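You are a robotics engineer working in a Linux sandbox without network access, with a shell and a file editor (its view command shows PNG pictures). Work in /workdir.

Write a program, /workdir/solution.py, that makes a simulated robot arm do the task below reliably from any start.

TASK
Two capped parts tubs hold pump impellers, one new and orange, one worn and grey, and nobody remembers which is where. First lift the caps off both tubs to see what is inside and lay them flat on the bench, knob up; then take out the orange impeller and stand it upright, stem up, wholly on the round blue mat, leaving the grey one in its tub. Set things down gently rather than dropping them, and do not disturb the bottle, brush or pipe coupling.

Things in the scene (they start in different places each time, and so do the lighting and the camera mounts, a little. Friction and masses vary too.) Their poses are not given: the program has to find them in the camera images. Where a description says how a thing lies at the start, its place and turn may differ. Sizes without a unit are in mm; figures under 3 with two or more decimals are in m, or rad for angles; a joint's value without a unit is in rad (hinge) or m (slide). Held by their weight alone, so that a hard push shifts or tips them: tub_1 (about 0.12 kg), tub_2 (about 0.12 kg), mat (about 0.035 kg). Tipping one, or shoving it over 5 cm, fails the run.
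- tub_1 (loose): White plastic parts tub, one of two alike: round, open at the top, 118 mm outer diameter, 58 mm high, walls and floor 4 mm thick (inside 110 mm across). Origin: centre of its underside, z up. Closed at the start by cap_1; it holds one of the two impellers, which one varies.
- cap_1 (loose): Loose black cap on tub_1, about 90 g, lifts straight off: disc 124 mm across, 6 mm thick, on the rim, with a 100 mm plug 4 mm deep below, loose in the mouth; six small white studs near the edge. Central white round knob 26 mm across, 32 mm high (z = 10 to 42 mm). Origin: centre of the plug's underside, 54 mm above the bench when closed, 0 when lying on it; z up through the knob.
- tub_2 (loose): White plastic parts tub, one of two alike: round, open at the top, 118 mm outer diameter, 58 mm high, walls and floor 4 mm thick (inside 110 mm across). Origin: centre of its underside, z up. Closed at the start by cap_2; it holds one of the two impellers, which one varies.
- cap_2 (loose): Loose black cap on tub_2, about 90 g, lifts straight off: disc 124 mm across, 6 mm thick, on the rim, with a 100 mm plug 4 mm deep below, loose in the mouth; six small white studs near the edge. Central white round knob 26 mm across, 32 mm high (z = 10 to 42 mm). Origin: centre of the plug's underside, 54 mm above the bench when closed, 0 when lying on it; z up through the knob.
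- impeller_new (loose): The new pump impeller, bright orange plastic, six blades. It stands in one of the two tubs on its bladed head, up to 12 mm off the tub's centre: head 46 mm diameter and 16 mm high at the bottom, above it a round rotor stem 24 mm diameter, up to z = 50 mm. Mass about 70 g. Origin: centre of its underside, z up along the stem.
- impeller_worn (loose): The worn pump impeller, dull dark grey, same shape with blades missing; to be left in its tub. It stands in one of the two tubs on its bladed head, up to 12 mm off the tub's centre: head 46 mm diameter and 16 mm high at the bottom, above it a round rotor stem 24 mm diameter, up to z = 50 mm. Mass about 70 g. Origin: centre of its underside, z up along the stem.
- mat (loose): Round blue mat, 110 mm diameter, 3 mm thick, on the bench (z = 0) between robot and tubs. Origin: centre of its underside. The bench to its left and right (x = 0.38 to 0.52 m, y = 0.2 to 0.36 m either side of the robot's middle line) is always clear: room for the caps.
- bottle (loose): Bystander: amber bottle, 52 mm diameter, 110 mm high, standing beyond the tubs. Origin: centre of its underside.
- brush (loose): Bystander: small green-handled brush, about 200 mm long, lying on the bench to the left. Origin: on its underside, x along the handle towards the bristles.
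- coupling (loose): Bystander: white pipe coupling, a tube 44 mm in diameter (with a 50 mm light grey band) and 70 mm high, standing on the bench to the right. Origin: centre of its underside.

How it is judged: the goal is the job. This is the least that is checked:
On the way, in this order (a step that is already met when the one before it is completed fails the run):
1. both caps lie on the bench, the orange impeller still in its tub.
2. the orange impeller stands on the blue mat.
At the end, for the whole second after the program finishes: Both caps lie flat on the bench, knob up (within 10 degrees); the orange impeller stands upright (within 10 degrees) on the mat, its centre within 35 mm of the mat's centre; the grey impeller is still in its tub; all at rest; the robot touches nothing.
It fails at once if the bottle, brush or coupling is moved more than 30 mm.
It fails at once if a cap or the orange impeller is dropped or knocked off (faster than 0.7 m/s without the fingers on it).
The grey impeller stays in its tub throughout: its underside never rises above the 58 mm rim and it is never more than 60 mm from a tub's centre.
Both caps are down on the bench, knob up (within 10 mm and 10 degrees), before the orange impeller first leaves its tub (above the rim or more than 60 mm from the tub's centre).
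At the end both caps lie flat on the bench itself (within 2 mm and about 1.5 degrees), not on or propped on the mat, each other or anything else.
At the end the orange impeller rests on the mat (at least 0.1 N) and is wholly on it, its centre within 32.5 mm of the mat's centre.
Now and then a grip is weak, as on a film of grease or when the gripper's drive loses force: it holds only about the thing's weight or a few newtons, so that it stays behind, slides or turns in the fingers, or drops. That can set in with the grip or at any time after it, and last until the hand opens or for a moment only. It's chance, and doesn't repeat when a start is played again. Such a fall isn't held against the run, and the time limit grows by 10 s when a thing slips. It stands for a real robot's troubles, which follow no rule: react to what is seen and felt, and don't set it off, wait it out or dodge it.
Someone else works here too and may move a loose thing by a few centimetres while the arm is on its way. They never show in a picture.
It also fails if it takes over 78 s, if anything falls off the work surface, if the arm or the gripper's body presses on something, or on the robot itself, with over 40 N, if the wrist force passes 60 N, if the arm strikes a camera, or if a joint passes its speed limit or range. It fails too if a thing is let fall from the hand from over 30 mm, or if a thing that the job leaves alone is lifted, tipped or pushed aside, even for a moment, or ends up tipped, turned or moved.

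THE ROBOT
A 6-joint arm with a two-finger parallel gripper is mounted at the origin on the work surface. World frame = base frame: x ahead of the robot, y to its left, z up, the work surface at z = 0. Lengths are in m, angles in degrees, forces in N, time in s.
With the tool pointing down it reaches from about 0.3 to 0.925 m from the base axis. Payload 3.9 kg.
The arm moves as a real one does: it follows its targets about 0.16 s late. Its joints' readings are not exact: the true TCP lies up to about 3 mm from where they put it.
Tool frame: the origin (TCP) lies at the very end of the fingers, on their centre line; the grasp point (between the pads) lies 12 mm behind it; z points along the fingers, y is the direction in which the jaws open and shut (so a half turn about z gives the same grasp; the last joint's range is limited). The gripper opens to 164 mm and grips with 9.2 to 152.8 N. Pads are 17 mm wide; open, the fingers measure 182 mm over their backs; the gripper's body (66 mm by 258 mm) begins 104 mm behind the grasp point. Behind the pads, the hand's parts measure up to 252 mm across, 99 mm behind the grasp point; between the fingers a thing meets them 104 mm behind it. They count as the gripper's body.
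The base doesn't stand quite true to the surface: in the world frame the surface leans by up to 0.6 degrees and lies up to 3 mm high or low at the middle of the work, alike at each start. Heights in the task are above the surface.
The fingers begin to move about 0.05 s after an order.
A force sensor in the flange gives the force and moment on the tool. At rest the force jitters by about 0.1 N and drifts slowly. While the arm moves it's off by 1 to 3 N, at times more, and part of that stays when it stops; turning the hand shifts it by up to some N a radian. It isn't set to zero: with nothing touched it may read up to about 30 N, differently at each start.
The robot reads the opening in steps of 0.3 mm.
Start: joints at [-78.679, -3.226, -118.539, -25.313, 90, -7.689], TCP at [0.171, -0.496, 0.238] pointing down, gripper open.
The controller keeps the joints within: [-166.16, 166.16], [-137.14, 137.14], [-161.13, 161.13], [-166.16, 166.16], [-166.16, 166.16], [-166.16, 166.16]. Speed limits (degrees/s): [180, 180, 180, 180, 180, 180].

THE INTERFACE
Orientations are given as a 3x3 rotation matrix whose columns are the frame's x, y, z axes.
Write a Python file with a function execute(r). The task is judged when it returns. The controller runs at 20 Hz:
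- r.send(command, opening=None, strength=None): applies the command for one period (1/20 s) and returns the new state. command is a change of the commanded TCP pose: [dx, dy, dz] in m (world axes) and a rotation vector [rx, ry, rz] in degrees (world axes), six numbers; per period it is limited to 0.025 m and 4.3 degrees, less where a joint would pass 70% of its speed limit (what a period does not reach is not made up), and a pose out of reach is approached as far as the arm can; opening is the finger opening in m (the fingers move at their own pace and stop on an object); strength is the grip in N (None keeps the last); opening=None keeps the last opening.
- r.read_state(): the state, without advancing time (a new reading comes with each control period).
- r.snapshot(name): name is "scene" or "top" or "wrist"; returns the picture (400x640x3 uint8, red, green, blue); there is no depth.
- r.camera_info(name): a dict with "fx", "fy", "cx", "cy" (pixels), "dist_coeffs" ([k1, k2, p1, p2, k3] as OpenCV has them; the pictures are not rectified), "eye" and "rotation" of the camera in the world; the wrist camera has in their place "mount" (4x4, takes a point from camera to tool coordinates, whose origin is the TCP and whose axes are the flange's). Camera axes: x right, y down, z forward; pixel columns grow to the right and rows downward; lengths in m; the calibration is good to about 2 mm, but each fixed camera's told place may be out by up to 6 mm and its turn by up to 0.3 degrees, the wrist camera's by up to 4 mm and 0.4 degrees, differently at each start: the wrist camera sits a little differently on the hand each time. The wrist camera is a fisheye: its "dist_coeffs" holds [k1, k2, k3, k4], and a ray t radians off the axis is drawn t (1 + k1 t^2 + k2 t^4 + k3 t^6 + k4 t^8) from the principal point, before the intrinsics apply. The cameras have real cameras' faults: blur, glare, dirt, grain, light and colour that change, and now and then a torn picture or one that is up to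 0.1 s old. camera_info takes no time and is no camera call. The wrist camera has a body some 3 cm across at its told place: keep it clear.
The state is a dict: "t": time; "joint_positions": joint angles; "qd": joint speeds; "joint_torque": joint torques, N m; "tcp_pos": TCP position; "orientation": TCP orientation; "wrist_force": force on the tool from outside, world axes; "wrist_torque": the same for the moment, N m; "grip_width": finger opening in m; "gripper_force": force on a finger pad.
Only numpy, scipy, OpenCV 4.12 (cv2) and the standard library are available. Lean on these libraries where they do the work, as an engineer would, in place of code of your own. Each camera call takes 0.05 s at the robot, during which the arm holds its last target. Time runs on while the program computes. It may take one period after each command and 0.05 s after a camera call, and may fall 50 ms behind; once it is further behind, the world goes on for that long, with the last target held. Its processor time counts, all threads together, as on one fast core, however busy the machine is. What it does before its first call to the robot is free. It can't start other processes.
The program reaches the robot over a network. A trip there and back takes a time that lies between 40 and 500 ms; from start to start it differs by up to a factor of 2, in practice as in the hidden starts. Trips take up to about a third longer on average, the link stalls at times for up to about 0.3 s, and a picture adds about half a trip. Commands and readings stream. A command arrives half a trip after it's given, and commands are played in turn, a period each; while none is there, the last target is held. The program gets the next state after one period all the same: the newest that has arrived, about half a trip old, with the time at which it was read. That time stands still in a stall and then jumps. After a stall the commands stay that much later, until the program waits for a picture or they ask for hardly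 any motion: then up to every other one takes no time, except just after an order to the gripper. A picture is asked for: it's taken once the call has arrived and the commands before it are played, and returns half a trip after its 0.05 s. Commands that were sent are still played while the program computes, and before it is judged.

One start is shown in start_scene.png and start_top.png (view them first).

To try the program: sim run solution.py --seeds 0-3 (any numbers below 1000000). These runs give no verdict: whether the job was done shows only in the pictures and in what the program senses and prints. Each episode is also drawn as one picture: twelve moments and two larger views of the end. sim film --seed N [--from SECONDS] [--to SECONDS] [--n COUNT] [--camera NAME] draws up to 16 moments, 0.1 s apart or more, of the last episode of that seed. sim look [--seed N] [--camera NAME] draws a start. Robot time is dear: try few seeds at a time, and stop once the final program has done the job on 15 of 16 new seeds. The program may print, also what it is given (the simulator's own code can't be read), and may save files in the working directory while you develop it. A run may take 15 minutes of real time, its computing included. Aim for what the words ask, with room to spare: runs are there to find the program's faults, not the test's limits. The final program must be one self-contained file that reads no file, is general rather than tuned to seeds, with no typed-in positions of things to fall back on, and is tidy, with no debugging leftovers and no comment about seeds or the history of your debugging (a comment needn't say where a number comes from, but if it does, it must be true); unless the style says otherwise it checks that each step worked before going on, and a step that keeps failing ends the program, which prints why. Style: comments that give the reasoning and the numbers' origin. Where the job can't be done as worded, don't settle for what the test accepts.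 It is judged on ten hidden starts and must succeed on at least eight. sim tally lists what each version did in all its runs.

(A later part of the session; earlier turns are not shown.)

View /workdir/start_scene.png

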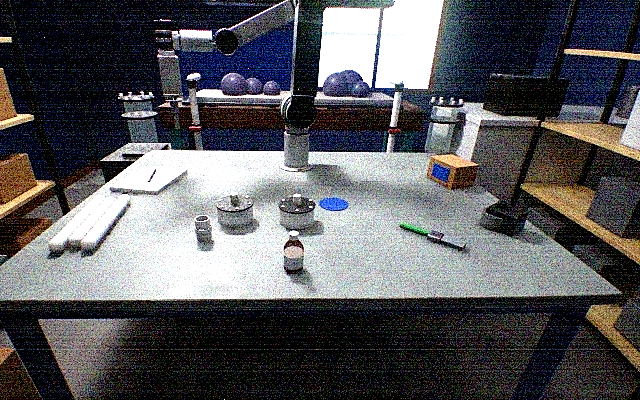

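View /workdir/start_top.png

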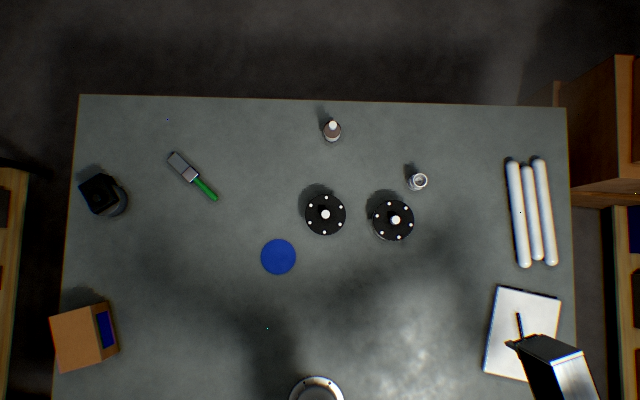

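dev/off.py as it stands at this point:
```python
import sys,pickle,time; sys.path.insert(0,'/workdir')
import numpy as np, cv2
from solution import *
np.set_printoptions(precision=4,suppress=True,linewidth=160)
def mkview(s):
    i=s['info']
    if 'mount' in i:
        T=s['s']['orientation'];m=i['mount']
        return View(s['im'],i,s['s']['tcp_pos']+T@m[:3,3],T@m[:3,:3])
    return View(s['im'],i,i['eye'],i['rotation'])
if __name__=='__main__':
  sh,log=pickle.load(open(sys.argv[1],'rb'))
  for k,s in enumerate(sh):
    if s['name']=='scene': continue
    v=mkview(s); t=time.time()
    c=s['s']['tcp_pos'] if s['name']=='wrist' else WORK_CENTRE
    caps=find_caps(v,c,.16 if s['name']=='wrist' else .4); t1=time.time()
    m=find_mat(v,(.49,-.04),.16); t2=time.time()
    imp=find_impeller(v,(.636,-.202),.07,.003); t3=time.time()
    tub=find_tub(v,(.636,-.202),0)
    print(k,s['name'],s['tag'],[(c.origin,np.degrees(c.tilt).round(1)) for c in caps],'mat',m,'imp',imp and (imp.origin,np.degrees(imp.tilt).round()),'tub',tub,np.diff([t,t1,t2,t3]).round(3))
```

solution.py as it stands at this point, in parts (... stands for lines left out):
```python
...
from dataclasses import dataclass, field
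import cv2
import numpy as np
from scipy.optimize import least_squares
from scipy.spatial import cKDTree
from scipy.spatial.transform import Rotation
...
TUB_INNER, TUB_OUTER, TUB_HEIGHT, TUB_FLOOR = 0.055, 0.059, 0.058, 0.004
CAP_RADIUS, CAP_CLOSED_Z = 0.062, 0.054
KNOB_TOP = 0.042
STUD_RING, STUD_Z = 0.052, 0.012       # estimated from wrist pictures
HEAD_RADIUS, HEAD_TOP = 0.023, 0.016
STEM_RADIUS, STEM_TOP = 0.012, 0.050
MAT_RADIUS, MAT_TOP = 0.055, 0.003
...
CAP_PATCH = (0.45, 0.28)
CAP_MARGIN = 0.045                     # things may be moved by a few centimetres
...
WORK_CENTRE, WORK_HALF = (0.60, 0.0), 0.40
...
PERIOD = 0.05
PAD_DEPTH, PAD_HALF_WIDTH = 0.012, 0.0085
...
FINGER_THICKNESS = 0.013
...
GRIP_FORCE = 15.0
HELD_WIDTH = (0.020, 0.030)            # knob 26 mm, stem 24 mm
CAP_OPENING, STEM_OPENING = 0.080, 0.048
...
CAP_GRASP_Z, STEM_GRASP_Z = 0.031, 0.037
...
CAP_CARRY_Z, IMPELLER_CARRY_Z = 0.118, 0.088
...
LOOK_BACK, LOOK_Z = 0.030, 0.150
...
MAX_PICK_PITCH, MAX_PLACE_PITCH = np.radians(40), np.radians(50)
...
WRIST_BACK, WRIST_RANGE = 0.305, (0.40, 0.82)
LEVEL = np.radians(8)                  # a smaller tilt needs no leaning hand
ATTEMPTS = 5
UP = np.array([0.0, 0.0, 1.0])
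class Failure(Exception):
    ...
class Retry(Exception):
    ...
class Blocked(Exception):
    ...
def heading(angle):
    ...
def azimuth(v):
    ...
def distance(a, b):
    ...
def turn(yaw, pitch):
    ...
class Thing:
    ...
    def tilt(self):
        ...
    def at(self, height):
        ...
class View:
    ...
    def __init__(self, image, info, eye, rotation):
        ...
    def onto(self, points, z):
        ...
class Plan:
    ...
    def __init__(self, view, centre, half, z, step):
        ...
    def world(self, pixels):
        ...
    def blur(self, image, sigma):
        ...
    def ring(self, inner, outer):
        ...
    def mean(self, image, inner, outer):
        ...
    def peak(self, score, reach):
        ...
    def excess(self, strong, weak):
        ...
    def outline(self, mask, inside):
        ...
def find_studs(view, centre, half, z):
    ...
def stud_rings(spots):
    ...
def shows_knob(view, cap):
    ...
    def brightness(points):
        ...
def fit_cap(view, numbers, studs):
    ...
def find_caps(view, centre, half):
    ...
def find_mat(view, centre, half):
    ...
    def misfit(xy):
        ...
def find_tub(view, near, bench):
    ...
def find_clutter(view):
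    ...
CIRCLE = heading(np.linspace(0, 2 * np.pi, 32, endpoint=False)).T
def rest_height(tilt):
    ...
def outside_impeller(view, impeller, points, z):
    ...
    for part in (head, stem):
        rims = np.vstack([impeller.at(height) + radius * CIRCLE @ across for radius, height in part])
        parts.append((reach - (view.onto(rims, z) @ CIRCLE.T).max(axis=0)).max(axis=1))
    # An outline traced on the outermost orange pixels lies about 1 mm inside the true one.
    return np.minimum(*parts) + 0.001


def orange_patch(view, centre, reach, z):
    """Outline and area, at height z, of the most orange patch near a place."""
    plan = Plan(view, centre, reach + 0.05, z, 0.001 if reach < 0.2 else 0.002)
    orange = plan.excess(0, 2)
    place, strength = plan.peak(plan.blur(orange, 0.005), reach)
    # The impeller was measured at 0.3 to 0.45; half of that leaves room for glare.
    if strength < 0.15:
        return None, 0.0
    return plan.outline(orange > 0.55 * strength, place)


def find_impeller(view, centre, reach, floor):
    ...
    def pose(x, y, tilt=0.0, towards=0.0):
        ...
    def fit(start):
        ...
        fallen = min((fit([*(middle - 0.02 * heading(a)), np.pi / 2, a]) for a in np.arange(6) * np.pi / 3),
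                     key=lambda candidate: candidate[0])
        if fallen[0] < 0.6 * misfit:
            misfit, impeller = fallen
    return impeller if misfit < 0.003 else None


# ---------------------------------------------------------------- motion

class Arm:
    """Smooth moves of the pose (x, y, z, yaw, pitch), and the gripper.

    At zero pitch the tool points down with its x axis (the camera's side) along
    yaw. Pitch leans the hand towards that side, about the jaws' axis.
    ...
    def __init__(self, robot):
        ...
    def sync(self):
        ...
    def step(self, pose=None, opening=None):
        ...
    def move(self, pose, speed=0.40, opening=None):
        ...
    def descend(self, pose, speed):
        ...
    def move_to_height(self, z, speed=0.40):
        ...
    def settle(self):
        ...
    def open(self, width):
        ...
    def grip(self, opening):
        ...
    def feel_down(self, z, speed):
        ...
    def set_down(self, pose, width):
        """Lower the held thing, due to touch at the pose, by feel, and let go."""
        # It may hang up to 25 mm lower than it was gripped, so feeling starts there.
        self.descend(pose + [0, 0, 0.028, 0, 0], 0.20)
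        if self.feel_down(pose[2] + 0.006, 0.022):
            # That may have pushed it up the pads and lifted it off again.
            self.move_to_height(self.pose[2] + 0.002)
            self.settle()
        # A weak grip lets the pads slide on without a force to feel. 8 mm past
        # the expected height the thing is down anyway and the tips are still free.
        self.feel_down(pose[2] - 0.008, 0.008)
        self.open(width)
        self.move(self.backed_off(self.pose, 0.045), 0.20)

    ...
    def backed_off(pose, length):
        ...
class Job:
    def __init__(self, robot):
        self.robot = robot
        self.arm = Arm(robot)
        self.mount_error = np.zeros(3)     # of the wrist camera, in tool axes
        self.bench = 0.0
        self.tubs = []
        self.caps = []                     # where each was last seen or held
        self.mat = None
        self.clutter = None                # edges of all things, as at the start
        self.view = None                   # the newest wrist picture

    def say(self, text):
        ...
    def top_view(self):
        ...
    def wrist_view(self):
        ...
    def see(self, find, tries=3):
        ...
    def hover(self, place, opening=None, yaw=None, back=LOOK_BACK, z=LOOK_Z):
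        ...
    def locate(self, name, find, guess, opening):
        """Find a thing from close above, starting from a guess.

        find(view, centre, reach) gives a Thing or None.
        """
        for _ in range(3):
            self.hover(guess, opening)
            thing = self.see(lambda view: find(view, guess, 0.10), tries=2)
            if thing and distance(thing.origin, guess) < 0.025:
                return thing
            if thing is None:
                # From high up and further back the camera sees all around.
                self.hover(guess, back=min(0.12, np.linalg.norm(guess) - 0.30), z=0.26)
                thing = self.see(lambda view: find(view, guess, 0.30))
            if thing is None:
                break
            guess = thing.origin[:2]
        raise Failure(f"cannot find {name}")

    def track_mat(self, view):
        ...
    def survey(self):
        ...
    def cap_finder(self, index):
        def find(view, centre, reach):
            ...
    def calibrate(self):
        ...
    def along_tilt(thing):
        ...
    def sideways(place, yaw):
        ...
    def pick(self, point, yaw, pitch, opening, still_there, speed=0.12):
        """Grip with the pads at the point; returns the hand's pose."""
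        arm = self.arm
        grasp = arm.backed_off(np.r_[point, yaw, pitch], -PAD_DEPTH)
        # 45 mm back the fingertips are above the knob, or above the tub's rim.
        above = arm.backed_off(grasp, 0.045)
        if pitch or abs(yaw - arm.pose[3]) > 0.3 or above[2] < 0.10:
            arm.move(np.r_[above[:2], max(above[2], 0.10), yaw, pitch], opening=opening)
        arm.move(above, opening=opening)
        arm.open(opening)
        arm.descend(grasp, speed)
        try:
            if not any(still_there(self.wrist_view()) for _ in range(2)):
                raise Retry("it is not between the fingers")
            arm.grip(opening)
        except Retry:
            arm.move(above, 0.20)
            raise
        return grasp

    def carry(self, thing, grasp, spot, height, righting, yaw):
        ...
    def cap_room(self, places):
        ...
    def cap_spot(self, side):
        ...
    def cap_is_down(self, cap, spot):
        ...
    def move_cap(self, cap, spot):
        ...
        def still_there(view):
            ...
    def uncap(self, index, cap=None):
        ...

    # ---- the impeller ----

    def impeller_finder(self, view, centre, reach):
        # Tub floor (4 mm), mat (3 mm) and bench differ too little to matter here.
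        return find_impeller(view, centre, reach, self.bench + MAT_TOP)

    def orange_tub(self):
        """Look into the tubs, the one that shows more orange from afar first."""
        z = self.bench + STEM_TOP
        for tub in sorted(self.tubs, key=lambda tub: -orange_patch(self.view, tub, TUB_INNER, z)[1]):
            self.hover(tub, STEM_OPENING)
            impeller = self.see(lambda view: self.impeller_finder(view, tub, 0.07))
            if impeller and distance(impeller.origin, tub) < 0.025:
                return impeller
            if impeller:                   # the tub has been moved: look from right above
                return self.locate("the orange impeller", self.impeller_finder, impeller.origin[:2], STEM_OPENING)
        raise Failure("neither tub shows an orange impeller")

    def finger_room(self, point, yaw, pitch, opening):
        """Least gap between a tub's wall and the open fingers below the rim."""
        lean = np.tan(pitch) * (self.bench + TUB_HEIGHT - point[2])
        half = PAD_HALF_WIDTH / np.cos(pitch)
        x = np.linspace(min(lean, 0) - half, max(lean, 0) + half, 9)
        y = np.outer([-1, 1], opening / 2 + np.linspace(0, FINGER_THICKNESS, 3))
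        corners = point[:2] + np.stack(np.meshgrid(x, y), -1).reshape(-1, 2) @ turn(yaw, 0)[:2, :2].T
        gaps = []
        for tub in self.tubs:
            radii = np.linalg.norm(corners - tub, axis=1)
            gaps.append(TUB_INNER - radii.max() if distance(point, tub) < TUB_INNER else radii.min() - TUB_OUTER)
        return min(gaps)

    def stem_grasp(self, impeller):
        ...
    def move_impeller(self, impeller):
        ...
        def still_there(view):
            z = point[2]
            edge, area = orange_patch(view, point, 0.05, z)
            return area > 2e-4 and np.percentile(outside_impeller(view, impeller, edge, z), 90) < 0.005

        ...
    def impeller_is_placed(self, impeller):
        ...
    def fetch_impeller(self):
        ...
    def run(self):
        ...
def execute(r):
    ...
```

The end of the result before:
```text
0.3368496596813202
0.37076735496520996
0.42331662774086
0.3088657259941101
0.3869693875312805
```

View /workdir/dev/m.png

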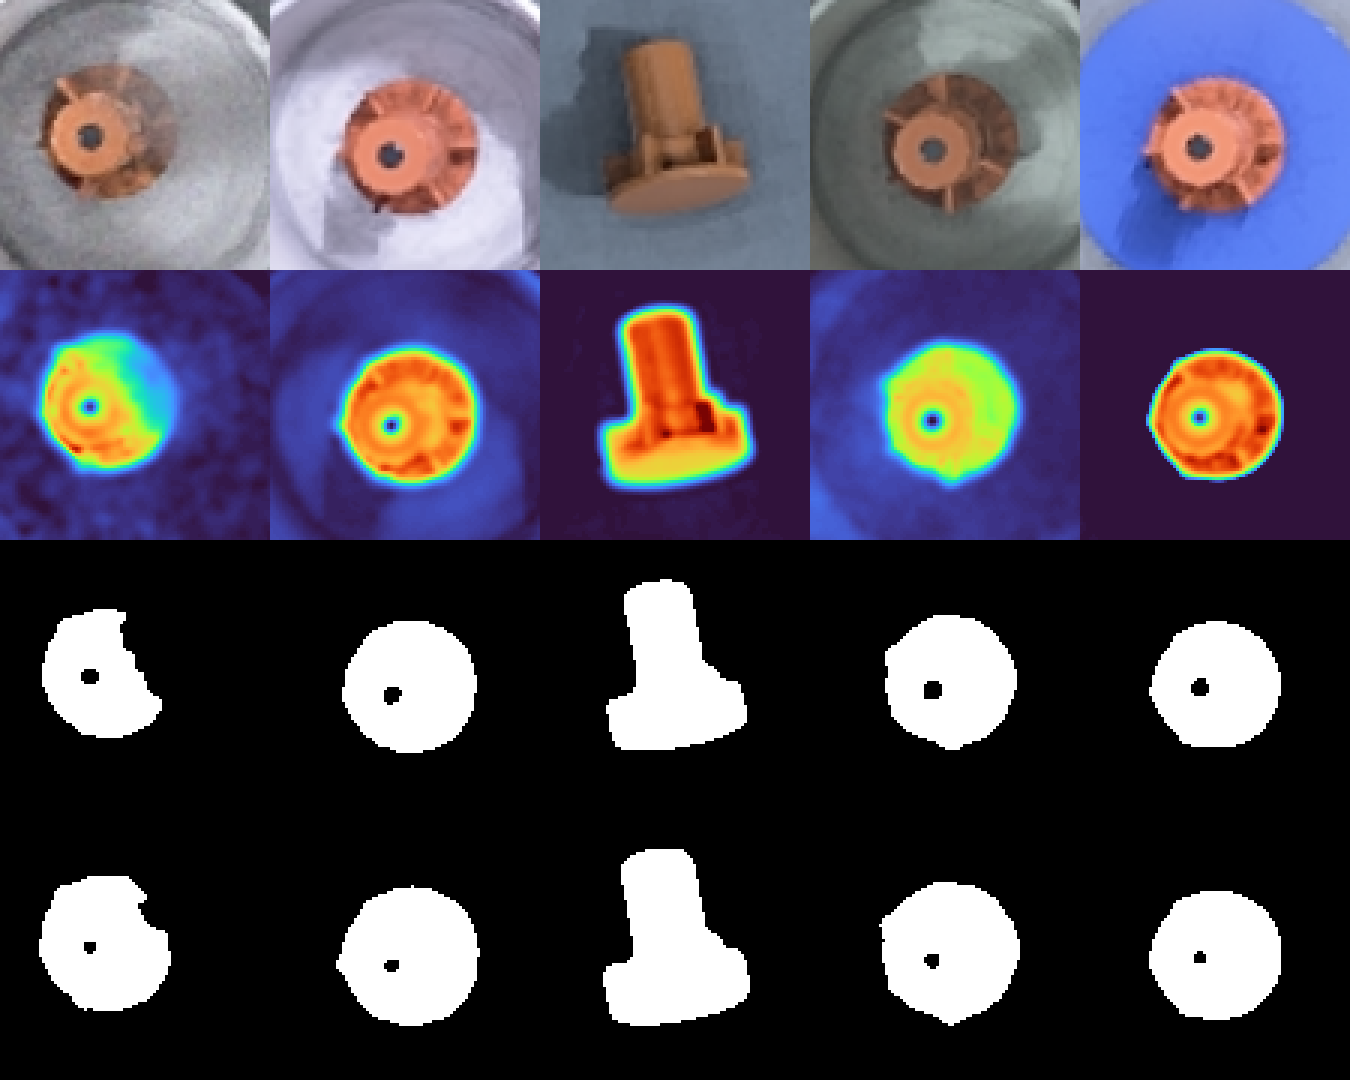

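```bash
cd /workdir; python3 - <<'E'
s=open('solution.py').read()
def rep(a,b):
    global s
    assert s.count(a)==1,a
    s=s.replace(a,b)
a=s.index('def orange_patch(');b=s.index('# ---------------------------------------------------------------- motion')
s=s[:a]+'''def orange_patch(view, centre, reach, z, share=0.55):
    """Outline and area, at height z, of the most orange patch near a place.

    The outline runs where the colour has faded to the given share of its peak.
    """
    plan = Plan(view, centre, reach + 0.05, z, 0.001 if reach < 0.2 else 0.002)
    orange = plan.excess(0, 2)
    place, strength = plan.peak(plan.blur(orange, 0.005), reach)
    # The impeller was measured at 0.3 to 0.45; half of that leaves room for glare.
    if strength < 0.15:
        return None, 0.0
    return plan.outline(orange > share * strength, place)


def covers(view, impeller, edge, z, slack):
    """Whether an impeller in this pose would account for the outlined patch."""
    return np.percentile(outside_impeller(view, impeller, edge, z), 95) < slack


def find_bore(view, near, z):
    """The dark bore in the top of a standing impeller's stem, or None."""
    plan = Plan(view, near, 0.05, z, 0.0007)
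    red = plan.blur(plan.rgb[..., 0], 0.001)
    # The bore is about 8 mm across, so a ring of 7 mm radius lies on the stem's top.
    around = cv2.erode(red, (plan.ring(0.007, 0.0071) > 0).astype(np.uint8))
    place, contrast = plan.peak(1 - plan.blur(red, 0.002) / (around + 1), 0.030)
    return place if contrast > 0.15 else None


def fit_impeller(view, edge, z, floor):
    """The misfit and pose of the impeller, standing or fallen, that best suits an outline."""
    edge = edge[::max(1, len(edge) // 60)]

    def pose(x, y, tilt=0.0, towards=0.0):
        axis = np.r_[np.sin(tilt) * heading(towards), np.cos(tilt)]
        return Thing(np.array([x, y, floor + rest_height(tilt)]), axis)

    def fit(start):
        result = least_squares(lambda p: outside_impeller(view, pose(*p), edge, z), start, max_nfev=15,
                               x_scale=[0.01, 0.01, 0.4, 0.4][:len(start)], loss="soft_l1", f_scale=0.001)
        return np.sqrt(np.mean(result.fun ** 2)), pose(*result.x)

    middle = edge.mean(axis=0)
    standing = fit(middle)
    if standing[0] < 0.0015:
        return standing
    fallen = min((fit([*(middle - 0.02 * heading(a)), np.pi / 2, a]) for a in np.arange(6) * np.pi / 3),
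                 key=lambda candidate: candidate[0])
    # Tilt has two more unknowns, so it must explain the outline clearly better.
    return fallen if fallen[0] < 0.6 * standing[0] else standing


def find_impeller(view, centre, reach, floor):
    """The orange impeller's pose, or None."""
    z = floor + HEAD_TOP
    # Glare can bleach part of it; then a fainter share of the colour is tried.
    for share in (0.55, 0.30):
        edge, area = orange_patch(view, centre, reach, z, share)
        if not 0.25 < area / (np.pi * HEAD_RADIUS ** 2) < 2.0:
            continue
        # The bore places a standing impeller even when its outline is incomplete.
        top = floor + STEM_TOP
        bore = find_bore(view, view.onto(np.r_[edge.mean(axis=0), z], top), top)
        if bore is not None:
            impeller = Thing(np.r_[bore, floor])
            if covers(view, impeller, edge, z, 0.003):
                return impeller
        misfit, impeller = fit_impeller(view, edge, z, floor)
        if misfit < 0.002:
            return impeller
    return None


'''+s[b:]
rep("np.percentile(outside_impeller(view, impeller, edge, z), 90) < 0.005","covers(view, impeller, edge, z, 0.006)")
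rep('''        # A weak grip lets the pads slide on without a force to feel. 8 mm past
        # the expected height the thing is down anyway and the tips are still free.
        self.feel_down(pose[2] - 0.008, 0.008)''','''        # A weak grip lets the pads slide on with hardly a force to feel. 5 mm past
        # the expected height the thing is down anyway and the tips are still free.
        self.feel_down(pose[2] - 0.005, 0.008)''')
a=s.index('        for _ in range(3):\n            self.hover(guess, opening)');b=s.index('        raise Failure(f"cannot find {name}")')
s=s[:a]+'''        # Glare depends on the viewpoint, so each further look is from another one.
        for back, swing in ((LOOK_BACK, 0), (LOOK_BACK + 0.02, 0), (LOOK_BACK, 1), (LOOK_BACK, -1)):
            self.hover(guess, opening, azimuth(guess) + swing, back)
            thing = self.see(lambda view: find(view, guess, 0.10), tries=2)
            if thing and distance(thing.origin, guess) < 0.035:
                return thing
            if thing is None and swing == 0:
                # From high up and further back the camera sees all around.
                self.hover(guess, back=min(0.12, np.linalg.norm(guess) - 0.30), z=0.26)
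                thing = self.see(lambda view: find(view, guess, 0.30), tries=2)
            if thing:
                guess = thing.origin[:2]
'''+s[b:]
a=s.index('            impeller = self.see(lambda view: self.impeller_finder(view, tub, 0.07))');b=s.index('        raise Failure("neither tub')
s=s[:a]+'''            if self.see(lambda view: orange_patch(view, tub, TUB_INNER, z)[0], tries=2) is not None:
                impeller = self.impeller_finder(self.view, tub, TUB_INNER)
                if impeller and distance(impeller.origin, tub) < 0.035:
                    return impeller
                return self.locate("the orange impeller", self.impeller_finder, tub, STEM_OPENING)
'''+s[b:]
rep('''            if not any(still_there(self.wrist_view()) for _ in range(2)):
                raise Retry("it is not between the fingers")
''','''            # If the look from above has just found it in the same place again, it
            # was not moved: glare or shadow merely hides it from down here.
            confirmed = self.missed_at is not None and distance(point, self.missed_at) < 0.003
            if not confirmed and not any(still_there(self.wrist_view()) for _ in range(2)):
                self.missed_at = point
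                raise Retry("it is not seen between the fingers")
''')
rep('''        self.view = None ''','''        self.missed_at = None              # where a thing was last missed between the fingers
        self.view = None ''')
open('solution.py','w').write(s)
E
cat > dev/allimp.py <<'E'
from off import *
import solution as S
for f in sys.argv[1:]:
    sh,_=pickle.load(open(f,'rb')); print(f)
    for s in sh:
        if s['name']!='wrist' or s['s']['tcp_pos'][2]<.14: continue
        v=mkview(s); c=s['s']['tcp_pos']+.03*s['s']['orientation'][:,0]
        e,a=orange_patch(v,c,.1,.019)
        if e is None: continue
        i=find_impeller(v,c,.1,.003); m,j=fit_impeller(v,e,.019,.003)
        b=find_bore(v,v.onto(np.r_[e.mean(0),.019],.053),.053)
        print(' ',s['tag'],round(a*1e6),i and (i.origin,round(np.degrees(i.tilt))),'bore',b,'outline',round(m*1e3,1),j.origin,round(np.degrees(j.tilt)))
E
python3 dev/allimp.py dev/rec/*.pkl dev/old/*.pkl dev/c0.pkl
```

```text
dev/rec/21468888.pkl
  28.7 1436 (array([0.5263, 0.2425, 0.003 ]), 0) bore [0.5263 0.2425] outline 0.5 [0.5249 0.2424 0.003 ] 0
  39.5 1322 (array([0.5669, 0.0982, 0.003 ]), 0) bore [0.5669 0.0982] outline 0.6 [0.5656 0.0986 0.003 ] 0
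dev/rec/21469180.pkl
  29.6 1440 (array([ 0.676 , -0.1124,  0.003 ]), 0) bore [ 0.676  -0.1124] outline 0.6 [ 0.6748 -0.1119  0.003 ] 0
  40.8 1276 (array([0.4149, 0.0446, 0.003 ]), 0) bore [0.4149 0.0446] outline 1.3 [0.4135 0.0448 0.003 ] 0
dev/rec/21469196.pkl
  30.2 1126 (array([ 0.5648, -0.0795,  0.003 ]), 0) bore [ 0.5648 -0.0795] outline 3.9 [ 0.562  -0.0777  0.003 ] 0
  30.4 1103 (array([ 0.5647, -0.0795,  0.003 ]), 0) bore [ 0.5647 -0.0795] outline 4.1 [ 0.5617 -0.0776  0.003 ] 0
  30.5 1125 (array([ 0.5647, -0.0794,  0.003 ]), 0) bore [ 0.5647 -0.0794] outline 4.0 [ 0.5613 -0.0774  0.003 ] 0
dev/rec/21471187.pkl
  35.5 1482 (array([0.539 , 0.0232, 0.003 ]), 0) bore [0.539  0.0232] outline 0.7 [0.5382 0.0233 0.003 ] 0
  46.1 1364 (array([0.4261, 0.1631, 0.003 ]), 0) bore [0.4261 0.1631] outline 0.4 [0.4249 0.1633 0.003 ] 0
dev/rec/21473774.pkl
  29.1 1444 (array([ 0.663 , -0.0666,  0.003 ]), 0) bore [ 0.663  -0.0666] outline 0.6 [ 0.662  -0.0663  0.003 ] 0
  39.7 1361 (array([0.5182, 0.083 , 0.003 ]), 0) bore [0.5182 0.083 ] outline 0.4 [0.5171 0.0834 0.003 ] 0
dev/rec/21474213.pkl
  29.8 1440 (array([ 0.6012, -0.2274,  0.003 ]), 0) bore [ 0.6012 -0.2274] outline 0.5 [ 0.6008 -0.2273  0.003 ] 0
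  41.5 1352 (array([0.4379, 0.0649, 0.003 ]), 0) bore [0.4379 0.0649] outline 0.5 [0.4372 0.0652 0.003 ] 0
dev/old/21398652.pkl
  33.5 1434 (array([ 0.6683, -0.0621,  0.003 ]), 0) bore [ 0.6683 -0.0621] outline 0.6 [ 0.6673 -0.0615  0.003 ] 0
  44.0 1336 (array([ 0.5119, -0.0073,  0.003 ]), 0) bore [ 0.5119 -0.0073] outline 0.6 [ 0.5106 -0.0064  0.003 ] 0
dev/old/21403998.pkl
dev/old/21404342.pkl
dev/old/21405715.pkl
  28.4 1422 (array([ 0.5951, -0.16  ,  0.003 ]), 0) bore [ 0.5951 -0.16  ] outline 0.5 [ 0.5941 -0.1591  0.003 ] 0
  39.8 1328 (array([0.43 , 0.148, 0.003]), 0) bore [0.43  0.148] outline 0.6 [0.4292 0.1485 0.003 ] 0
dev/old/21406728.pkl
  29.4 1464 (array([ 0.7065, -0.0046,  0.003 ]), 0) bore [ 0.7065 -0.0046] outline 0.7 [ 0.7058 -0.0036  0.003 ] 0
  33.7 1456 (array([ 0.7057, -0.003 ,  0.003 ]), 0) bore [ 0.7057 -0.003 ] outline 0.6 [ 0.7051 -0.0023  0.003 ] 0
  44.8 1364 (array([ 0.4398, -0.0863,  0.003 ]), 0) bore [ 0.4398 -0.0863] outline 0.4 [ 0.4392 -0.0853  0.003 ] 0
dev/old/21436877.pkl
dev/old/21447957.pkl
  42.7 1403 (array([0.654 , 0.0102, 0.003 ]), 0) bore [0.654  0.0102] outline 0.5 [0.6528 0.0106 0.003 ] 0
dev/old/21461216.pkl
  29.5 1412 (array([0.6541, 0.0102, 0.003 ]), 0) bore [0.6541 0.0102] outline 0.5 [0.6529 0.0107 0.003 ] 0
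  43.3 1592 (array([0.4397, 0.0347, 0.0292]), 104) bore [0.4483 0.0184] outline 0.9 [0.4397 0.0347 0.0292] 104
  60.1 1352 (array([0.4159, 0.168 , 0.003 ]), 0) bore [0.4159 0.168 ] outline 0.6 [0.415  0.1682 0.003 ] 0
dev/c0.pkl
  tub150 1446 (array([ 0.6257, -0.1988,  0.003 ]), 0) bore [ 0.6257 -0.1988] outline 0.6 [ 0.6249 -0.1987  0.003 ] 0
```

```bash
cd /workdir; python3 - <<'E'
s=open('solution.py').read()
a=s.index('    def orange_tub(');b=s.index('    def finger_room(')
s=s[:a]+'''    def orange_tub(self):
        """Look into the tubs, the one that shows more orange from afar first."""
        # This reach finds the impeller in a moved tub, but not the amber bottle beside one.
        reach, z = 0.040, self.bench + STEM_TOP
        for tub in sorted(self.tubs, key=lambda tub: -orange_patch(self.view, tub, reach, z)[1]):
            self.hover(tub, STEM_OPENING)
            if self.see(lambda view: orange_patch(view, tub, reach, z)[0], tries=2) is not None:
                impeller = self.impeller_finder(self.view, tub, reach)
                if impeller and distance(impeller.origin, tub) < 0.035:
                    return impeller
                return self.locate("the orange impeller", self.impeller_finder, tub, STEM_OPENING)
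        raise Failure("neither tub shows an orange impeller")

'''+s[b:]
open('solution.py','w').write(s)
E
sed -n '/^# -* motion/,$p' solution.py
```

```text
# ---------------------------------------------------------------- motion

class Arm:
    """Smooth moves of the pose (x, y, z, yaw, pitch), and the gripper.

    At zero pitch the tool points down with its x axis (the camera's side) along
    yaw. Pitch leans the hand towards that side, about the jaws' axis.
    """

    def __init__(self, robot):
        self.robot = robot
        self.state = robot.read_state()
        self.holding = False
        self.force_limit = np.inf
        self.sync()

    def sync(self):
        """Take the measured pose for the commanded one; the arm must be at rest."""
        self.orientation = np.array(self.state["orientation"])
        yaw, pitch, _ = Rotation.from_matrix(self.orientation * [1, -1, -1]).as_euler("ZYX")
        self.pose = np.r_[self.state["tcp_pos"], yaw, pitch]

    def step(self, pose=None, opening=None):
        """One control period; raises Retry as soon as a held thing is lost."""
        command = np.zeros(6)
        if pose is not None:
            orientation = turn(*pose[3:]) * [1, -1, -1]
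            command[:3] = pose[:3] - self.pose[:3]
            command[3:] = Rotation.from_matrix(orientation @ self.orientation.T).as_rotvec(degrees=True)
            self.pose, self.orientation = pose, orientation
        self.state = self.robot.send(command, opening, None if opening is None else GRIP_FORCE)
        if self.holding and self.state["grip_width"] < HELD_WIDTH[0]:
            self.holding = False
            raise Retry("it slipped out of the fingers")
        if self.state["wrist_force"][2] > self.force_limit:
            raise Blocked

    def move(self, pose, speed=0.40, opening=None):
        """Straight move with a half-sine speed profile.

        The peaks (speed, and 70 degrees/s) are below the controller's limits of
        0.5 m/s and 86 degrees/s, so that no part of a command is cut off.
        """
        start, change = self.pose, np.asarray(pose, float) - self.pose
        length = np.linalg.norm(change[:3])
        # Leaning swings the whole arm, so it is done more slowly than turning.
        angle = np.hypot(change[3], 1.4 * change[4])
        duration = np.pi / 2 * max(length / speed, angle / np.radians(70))
        # Short moves are stretched so that they accelerate by at most 1.5 m/s^2.
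        duration = max(duration, np.pi * np.sqrt(length / 3.0), PERIOD)
        for phase in np.linspace(0, np.pi, int(np.ceil(duration / PERIOD)) + 1)[1:]:
            self.step(start + change * (1 - np.cos(phase)) / 2, opening)
            opening = None

    def descend(self, pose, speed):
        """Move down through what should be free space, and come to rest there."""
        start = self.pose
        # Motion upsets the force by a few N; at 12 N something is in the way.
        self.force_limit = self.state["wrist_force"][2] + 12.0
        try:
            self.move(pose, speed)
            self.settle()
        except Blocked:
            self.force_limit = np.inf
            # Back up at once, without the gentle start of an ordinary move.
            periods = int(np.linalg.norm((start - self.pose)[:3]) / 0.015) + 1
            for back in np.linspace(self.pose, start, periods + 1)[1:]:
                self.step(back)
            if self.holding:
                raise Failure("something is in the way where the held thing should go") from None
            raise Retry("the fingers met something on the way down") from None
        finally:
            self.force_limit = np.inf

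    def move_to_height(self, z, speed=0.40):
        self.move(np.r_[self.pose[:2], z, self.pose[3:]], speed)

    def settle(self):
        """Wait until the arm has come to rest at its target."""
        target = self.pose
        for _ in range(2):
            calm = 0
            for _ in range(30):
                self.step()
                there = np.linalg.norm(self.state["tcp_pos"] - target[:3]) < 0.003
                calm = calm + 1 if there and np.abs(self.state["qd"]).max() < 1.5 else 0
                if calm == 2:
                    return
            # The controller cut the move short and does not make that up.
            self.sync()
            self.move(target, 0.15)
        raise Failure(f"the arm cannot reach {target[:3].round(3)}")

    def open(self, width):
        self.holding = False
        self.step(opening=width)
        for _ in range(40):
            if abs(self.state["grip_width"] - width) < 0.004:
                return
            self.step()
        raise Failure("the gripper does not open")

    def grip(self, opening):
        """Close on a knob or stem; if none is gripped, let go and raise Retry."""
        self.step(opening=0.0)
        closed = set()                     # times of readings with the jaws on the thing
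        for _ in range(40):
            self.step()
            width, force = self.state["grip_width"], self.state["gripper_force"]
            if force > 0.5 and width < HELD_WIDTH[1]:
                closed.add(self.state["t"])
            if len(closed) == 3 or width < HELD_WIDTH[0]:
                break
        if force < GRIP_FORCE / 2 or not HELD_WIDTH[0] < width < HELD_WIDTH[1]:
            self.open(opening)
            raise Retry(f"no proper grip ({width * 1000:.0f} mm, {force:.0f} N)")
        self.holding = True

    def feel_down(self, z, speed):
        """Go down to height z or to a contact; tells whether there was one."""
        recent = [self.state["wrist_force"][2]]
        read_at = None
        while self.pose[2] > z:
            # While the link stalls no force is felt, so the hand waits.
            stalled, read_at = self.state["t"] == read_at, self.state["t"]
            self.step(None if stalled else self.pose - [0, 0, speed * PERIOD, 0, 0])
            unloaded = np.median(recent[-10:])
            recent.append(self.state["wrist_force"][2])
            if recent[-1] - unloaded > 3.5:
                # The target runs ahead of the hand, and contact was measured at
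                # 10 N/mm, so the target is taken back to where the hand is.
                self.step(np.r_[self.pose[:2], self.state["tcp_pos"][2], self.pose[3:]])
                for _ in range(5):
                    recent.append(self.state["wrist_force"][2])
                    self.step()
                # A true contact still builds up through the lag; noise does not.
                if max(recent[-6:]) - unloaded > 6.0:
                    return True
        return False

    def set_down(self, pose, width):
        """Lower the held thing, due to touch at the pose, by feel, and let go."""
        # It may hang up to 25 mm lower than it was gripped, so feeling starts there.
        self.descend(pose + [0, 0, 0.028, 0, 0], 0.20)
        if self.feel_down(pose[2] + 0.006, 0.022):
            # That may have pushed it up the pads and lifted it off again.
            self.move_to_height(self.pose[2] + 0.002)
            self.settle()
        # A weak grip lets the pads slide on with hardly a force to feel. 5 mm past
        # the expected height the thing is down anyway and the tips are still free.
        self.feel_down(pose[2] - 0.005, 0.008)
        self.open(width)
        self.move(self.backed_off(self.pose, 0.045), 0.20)

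    @staticmethod
    def backed_off(pose, length):
        """The pose drawn back along the fingers."""
        return np.r_[pose[:3] + length * turn(*pose[3:])[:, 2], pose[3:]]


# ---------------------------------------------------------------- the job

class Job:
    def __init__(self, robot):
        self.robot = robot
        self.arm = Arm(robot)
        self.mount_error = np.zeros(3)     # of the wrist camera, in tool axes
        self.bench = 0.0
        self.tubs = []
        self.caps = []                     # where each was last seen or held
        self.mat = None
        self.clutter = None                # edges of all things, as at the start
        self.missed_at = None              # where a thing was last missed between the fingers
        self.view = None                   # the newest wrist picture

    def say(self, text):
        print(f"{self.arm.state['t']:5.1f} s  {text}")

    # ---- looking ----

    def top_view(self):
        info = self.robot.camera_info("top")
        return View(self.robot.snapshot("top"), info, np.array(info["eye"]), np.array(info["rotation"]))

    def wrist_view(self):
        """A wrist picture; the arm must have settled."""
        image, info = self.robot.snapshot("wrist"), self.robot.camera_info("wrist")
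        state, mount = self.robot.read_state(), np.array(info["mount"])
        tool = np.array(state["orientation"])
        eye = state["tcp_pos"] + tool @ (mount[:3, 3] + self.mount_error)
        self.view = View(image, info, eye, tool @ mount[:3, :3])
        return self.view

    def see(self, find, tries=3):
        """What find makes of a wrist picture; a picture may be spoilt, so try a few."""
        for _ in range(tries):
            found = find(self.wrist_view())
            if found is not None:
                return found
        return None

    def hover(self, place, opening=None, yaw=None, back=LOOK_BACK, z=LOOK_Z):
        """Bring the empty hand to where the wrist camera has the place in full view."""
        yaw = azimuth(place) if yaw is None else yaw
        target = np.r_[place[:2] - back * heading(yaw), z, yaw, 0]
        # Only above the knobs and the bottle may the fingers travel sideways.
        if self.arm.pose[2] < 0.12:
            self.arm.move_to_height(0.125)
        self.arm.move(target, opening=opening)
        self.arm.settle()

    def locate(self, name, find, guess, opening):
        """Find a thing from close above, starting from a guess.

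        find(view, centre, reach) gives a Thing or None.
        """
        # Glare depends on the viewpoint, so each further look is from another one.
        for back, swing in ((LOOK_BACK, 0), (LOOK_BACK + 0.02, 0), (LOOK_BACK, 1), (LOOK_BACK, -1)):
            self.hover(guess, opening, azimuth(guess) + swing, back)
            thing = self.see(lambda view: find(view, guess, 0.10), tries=2)
            if thing and distance(thing.origin, guess) < 0.035:
                return thing
            if thing is None and swing == 0:
                # From high up and further back the camera sees all around.
                self.hover(guess, back=min(0.12, np.linalg.norm(guess) - 0.30), z=0.26)
                thing = self.see(lambda view: find(view, guess, 0.30), tries=2)
            if thing:
                guess = thing.origin[:2]
        raise Failure(f"cannot find {name}")

    def track_mat(self, view):
        mat = find_mat(view, self.mat, 0.16)
        if mat is not None:
            self.mat = mat
        return mat

    def survey(self):
        """Find both caps and the mat with the top camera, while the arm is aside."""
        for _ in range(6):
            view = self.top_view()
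            caps = find_caps(view, WORK_CENTRE, WORK_HALF)
            self.mat = find_mat(view, WORK_CENTRE, WORK_HALF)
            if len(caps) >= 2 and self.mat is not None:
                break
        else:
            raise Failure("the top camera does not show two caps and the mat")
        # From this far the known height is better than the one the fit gives.
        places = [view.onto(cap.at(STUD_Z), CAP_CLOSED_Z + STUD_Z) for cap in caps[:2]]
        self.caps = sorted(places, key=lambda place: place[1])     # right one first
        self.tubs = list(self.caps)
        self.clutter = cKDTree(find_clutter(view))

    def cap_finder(self, index):
        def find(view, centre, reach):
            caps = find_caps(view, centre, reach + CAP_RADIUS)
            # The other cap may have been moved by a few centimetres.
            caps = [cap for cap in caps if distance(cap.origin, self.caps[1 - index]) > 0.05]
            return min(caps, key=lambda cap: distance(cap.origin, centre), default=None)
        return find

    def calibrate(self):
        """Measure how the wrist camera sits, on the first cap.

        An error in the mount turns with the hand and the cap does not, so two
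        looks some 80 degrees apart tell them apart. Returns the cap.
        """
        find, guess = self.cap_finder(0), self.caps[0]
        looks = []
        for yaw in azimuth(guess) + np.radians([-80, 0]):
            self.hover(guess, CAP_OPENING, yaw)
            cap = self.see(lambda view: find(view, guess, 0.10))
            if cap is None:
                return None
            guess = cap.origin[:2]
            looks.append((cap.at(CAP_GRASP_Z), self.arm.orientation))
        (first, tool_1), (second, tool_2) = looks
        error = np.linalg.solve((tool_1 - tool_2)[:2, :2], (second - first)[:2])
        # 4 mm and 0.4 degrees explain 7 mm at most; more means the cap was moved.
        if np.linalg.norm(error) < 0.008:
            self.mount_error[:2] = error
        # The camera's height and the bench's are about equally uncertain, so
        # each is given half of what the cap seems to be too high.
        self.bench = self.mount_error[2] = np.clip(cap.origin[2] - CAP_CLOSED_Z, -0.010, 0.010) / 2
        shift = tool_2 @ self.mount_error
        return Thing(cap.origin + shift, cap.axis, cap.studs + shift)

    # ---- picking and placing ----

    @staticmethod
    def along_tilt(thing):
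        """Yaw that puts the jaws square to a tilted thing, and the tilt along it."""
        radial = azimuth(thing.origin)
        yaw = radial + (azimuth(thing.axis) - radial + np.pi / 2) % np.pi - np.pi / 2
        return yaw, np.arctan2(thing.axis[:2] @ heading(yaw), thing.axis[2])

    @staticmethod
    def sideways(place, yaw):
        """The nearest yaw square to the arm: leaning that way the hand keeps
        clear of the bottle, and the wrist of the base."""
        return azimuth(place) + np.copysign(np.pi / 2, yaw - azimuth(place))

    def pick(self, point, yaw, pitch, opening, still_there, speed=0.12):
        """Grip with the pads at the point; returns the hand's pose."""
        arm = self.arm
        grasp = arm.backed_off(np.r_[point, yaw, pitch], -PAD_DEPTH)
        # 45 mm back the fingertips are above the knob, or above the tub's rim.
        above = arm.backed_off(grasp, 0.045)
        if pitch or abs(yaw - arm.pose[3]) > 0.3 or above[2] < 0.10:
            arm.move(np.r_[above[:2], max(above[2], 0.10), yaw, pitch], opening=opening)
        arm.move(above, opening=opening)
        arm.open(opening)
        arm.descend(grasp, speed)
        try:
            # If the look from above has just found it in the same place again, it
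            # was not moved: glare or shadow merely hides it from down here.
            confirmed = self.missed_at is not None and distance(point, self.missed_at) < 0.003
            if not confirmed and not any(still_there(self.wrist_view()) for _ in range(2)):
                self.missed_at = point
                raise Retry("it is not seen between the fingers")
            arm.grip(opening)
        except Retry:
            arm.move(above, 0.20)
            raise
        return grasp

    def carry(self, thing, grasp, spot, height, righting, yaw):
        """Lift the gripped thing, turn it by -righting and take it above the spot.

        Returns the hand's pose that would put the thing's origin at the spot.
        """
        arm = self.arm
        pitch = grasp[4] - righting
        if abs(pitch) > LEVEL:
            yaw = self.sideways(spot, grasp[3])
        offset = turn(yaw, pitch) @ turn(*grasp[3:]).T @ (grasp[:3] - thing.origin)
        pose = np.r_[spot + offset, yaw, pitch]
        z = self.bench + height + max(offset[2], grasp[2] - thing.origin[2])
        arm.move_to_height(max(z, grasp[2] + 0.03), 0.20)
        arm.move(np.r_[pose[:2], z, pose[3:]], 0.30)
        return pose

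    # ---- the caps ----

    def cap_room(self, places):
        """Gap from a cap at each place to the nearest of the tubs and the mat."""
        things = [(tub, TUB_OUTER) for tub in self.tubs] + [(self.mat, MAT_RADIUS)]
        return np.min([np.linalg.norm(places - centre, axis=-1) - radius for centre, radius in things], axis=0) - CAP_RADIUS

    def cap_spot(self, side):
        """A free place for a cap, as near as may be to the patch on that side."""
        shifts = np.mgrid[-0.12:0.001:0.01, -0.08:0.101:0.01].reshape(2, -1).T
        shifts = shifts[np.linalg.norm(CAP_PATCH + shifts, axis=1) > WRIST_RANGE[0]]
        places = (CAP_PATCH + shifts) * [1, side]
        # Tubs and mat are certain and count double; an edge may be a mere shadow.
        merit = (2 * np.minimum(self.cap_room(places), CAP_MARGIN)
                 + np.minimum(self.clutter.query(places)[0] - CAP_RADIUS, CAP_MARGIN)
                 - 0.1 * np.linalg.norm(shifts, axis=1))
        return places[merit.argmax()]

    def cap_is_down(self, cap, spot):
        """The camera cannot tell a degree of tilt, so flat means level, low and clear of all."""
        return (distance(cap.origin, spot) < 0.030 and self.cap_room(cap.origin[:2]) > 0.005
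                and cap.tilt < LEVEL and cap.origin[2] < self.bench + 0.012)

    def move_cap(self, cap, spot):
        yaw, tilt = self.along_tilt(cap) if cap.tilt > LEVEL else (self.arm.pose[3], 0.0)

        def still_there(view):
            # Only the two or three studs on the camera's side show from here.
            z = cap.at(STUD_Z)[2]
            spots = find_studs(view, cap.origin, 0.09, z)
            misses = np.linalg.norm(view.onto(cap.studs, z)[:, None] - spots[:, :2], axis=2)
            return np.count_nonzero(misses < 0.004) >= 2

        # A cap leaning on something is gripped from straight above too, and
        # levelled by leaning the hand on the way.
        grasp = self.pick(cap.at(CAP_GRASP_Z), yaw, 0.0, CAP_OPENING, still_there)
        righting = np.clip(tilt, -MAX_PLACE_PITCH, MAX_PLACE_PITCH)
        pose = self.carry(cap, grasp, np.r_[spot, self.bench], CAP_CARRY_Z, righting, azimuth(spot))
        self.arm.set_down(pose, 0.060)

    def uncap(self, index, cap=None):
        """Lay a cap on its side of the bench; cap is its pose if just measured."""
        name, side = (("the right cap", -1), ("the left cap", 1))[index]
        spot = None
        for attempt in range(ATTEMPTS + 1):
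            cap = cap or self.locate(name, self.cap_finder(index), self.caps[index], CAP_OPENING)
            self.track_mat(self.view)
            if attempt == 0:
                self.tubs[index] = cap.origin[:2]
            elif self.cap_is_down(cap, spot):
                self.caps[index] = cap.origin[:2]
                self.say(f"{name} lies flat on the bench")
                return
            if attempt < ATTEMPTS:
                spot = self.cap_spot(side)
                try:
                    self.move_cap(cap, spot)
                except Retry as trouble:
                    self.say(f"{name}: {trouble}")
                self.caps[index], cap = self.arm.state["tcp_pos"][:2].copy(), None
        raise Failure(f"{name} is not flat on the bench after {ATTEMPTS} attempts")

    # ---- the impeller ----

    def impeller_finder(self, view, centre, reach):
        # Tub floor (4 mm), mat (3 mm) and bench differ too little to matter here.
        return find_impeller(view, centre, reach, self.bench + MAT_TOP)

    def orange_tub(self):
        """Look into the tubs, the one that shows more orange from afar first."""
        # This reach finds the impeller in a moved tub, but not the amber bottle beside one.
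        reach, z = 0.040, self.bench + STEM_TOP
        for tub in sorted(self.tubs, key=lambda tub: -orange_patch(self.view, tub, reach, z)[1]):
            self.hover(tub, STEM_OPENING)
            if self.see(lambda view: orange_patch(view, tub, reach, z)[0], tries=2) is not None:
                impeller = self.impeller_finder(self.view, tub, reach)
                if impeller and distance(impeller.origin, tub) < 0.035:
                    return impeller
                return self.locate("the orange impeller", self.impeller_finder, tub, STEM_OPENING)
        raise Failure("neither tub shows an orange impeller")

    def finger_room(self, point, yaw, pitch, opening):
        """Least gap between a tub's wall and the open fingers below the rim."""
        lean = np.tan(pitch) * (self.bench + TUB_HEIGHT - point[2])
        half = PAD_HALF_WIDTH / np.cos(pitch)
        x = np.linspace(min(lean, 0) - half, max(lean, 0) + half, 9)
        y = np.outer([-1, 1], opening / 2 + np.linspace(0, FINGER_THICKNESS, 3))
        corners = point[:2] + np.stack(np.meshgrid(x, y), -1).reshape(-1, 2) @ turn(yaw, 0)[:2, :2].T
        gaps = []
        for tub in self.tubs:
            radii = np.linalg.norm(corners - tub, axis=1)
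            gaps.append(TUB_INNER - radii.max() if distance(point, tub) < TUB_INNER else radii.min() - TUB_OUTER)
        return min(gaps)

    def stem_grasp(self, impeller):
        """Grasp point, yaw, pitch, opening and room for the fingers, and the righting turn."""
        point = impeller.at(STEM_GRASP_Z)
        if impeller.tilt < LEVEL:
            # The smallest turn of the hand that leaves 10 mm to the wall, else the roomiest.
            yaws = self.arm.pose[3] + np.radians(sorted(range(-90, 91, 10), key=abs))
            yaw = max(yaws, key=lambda a: min(self.finger_room(point, a, 0, STEM_OPENING), 0.010))
            pitch = righting = 0.0
        else:
            yaw, tilt = self.along_tilt(impeller)
            # The fingertips reach 15 mm below the pads' middle and must clear the floor.
            point[2] = max(point[2], self.bench + 0.023)
            pitch = np.clip(tilt / 2, -MAX_PICK_PITCH, MAX_PICK_PITCH)
            wrist = np.linalg.norm(Arm.backed_off(np.r_[point, yaw, pitch], WRIST_BACK)[:2])
            if self.finger_room(point, yaw, pitch, STEM_OPENING) < 0.004 or not WRIST_RANGE[0] < wrist < WRIST_RANGE[1]:
                pitch = 0.0
            righting = pitch - np.clip(pitch - tilt, -MAX_PLACE_PITCH, MAX_PLACE_PITCH)
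            # Set down within 25 degrees it settles on its head (it would tip at about
            # 50). Otherwise it is laid on the mat as it is, where there is room to lean.
            if abs(tilt - righting) > np.radians(25):
                pitch = righting = 0.0
        # Close to a wall the jaws are opened less, to 6 mm either side of the stem.
        tight = 0.005 - self.finger_room(point, yaw, pitch, STEM_OPENING)
        opening = STEM_OPENING - np.clip(2 * tight, 0, 0.012)
        return point, yaw, pitch, opening, self.finger_room(point, yaw, pitch, opening), righting

    def move_impeller(self, impeller):
        arm = self.arm
        for index, tub in enumerate(self.tubs):
            if distance(tub, impeller.origin) < 0.15:
                seen = find_tub(self.view, tub, self.bench)
                self.tubs[index] = tub if seen is None else seen
        self.track_mat(self.view)
        point, yaw, pitch, opening, room, righting = self.stem_grasp(impeller)
        # Up to 4 mm of overlap is with the fingers' sloping backs, which only nudge the tub.
        if room < -0.004:
            raise Failure("the impeller lies too close to a tub's wall for the fingers")

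        def still_there(view):
            z = point[2]
            edge, area = orange_patch(view, point, 0.05, z)
            return area > 2e-4 and covers(view, impeller, edge, z, 0.006)

        grasp = self.pick(point, yaw, pitch, opening, still_there, 0.10 if room > 0.004 else 0.04)
        tilt = impeller.tilt - abs(righting)
        spot = np.r_[self.mat, self.bench + MAT_TOP + rest_height(tilt)]
        if impeller.tilt > LEVEL and not righting:
            yaw = self.sideways(spot, yaw)     # ready for a leaning grasp next round
        pose = self.carry(impeller, grasp, spot, IMPELLER_CARRY_Z, righting, yaw)
        arm.settle()
        if self.see(self.track_mat) is None:
            self.say("the mat is hidden; going by where it was last seen")
        pose[:2] += self.mat - spot[:2]
        arm.move(np.r_[pose[:2], arm.pose[2:]], 0.20)
        arm.set_down(pose, STEM_OPENING + 0.008)

    def impeller_is_placed(self, impeller):
        if impeller.tilt > LEVEL or distance(impeller.origin, self.mat) > 0.10:
            return False
        if self.track_mat(self.view) is None and self.see(self.track_mat) is None:
            raise Failure("cannot see the mat to check the impeller on it")
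        # Wholly on the mat is within 32 mm of its centre; 10 mm are kept to spare.
        return distance(impeller.origin, self.mat) < MAT_RADIUS - HEAD_RADIUS - 0.010

    def fetch_impeller(self):
        name = "the orange impeller"
        impeller = self.orange_tub()
        for _ in range(ATTEMPTS):
            try:
                self.move_impeller(impeller)
            except Retry as trouble:
                self.say(f"{name}: {trouble}")
            impeller = self.locate(name, self.impeller_finder, self.arm.state["tcp_pos"][:2].copy(), STEM_OPENING)
            if self.impeller_is_placed(impeller):
                self.say(f"{name} stands {distance(impeller.origin, self.mat) * 1000:.0f} mm from the mat's centre")
                return
        raise Failure(f"{name} does not stand on the mat after {ATTEMPTS} attempts")

    def run(self):
        self.survey()
        self.uncap(0, self.calibrate())
        self.uncap(1)
        self.fetch_impeller()


def execute(r):
    job = Job(r)
    try:
        job.run()
    except Failure as reason:
        job.say(f"stopped: {reason}")
    else:
        job.say("done")
```

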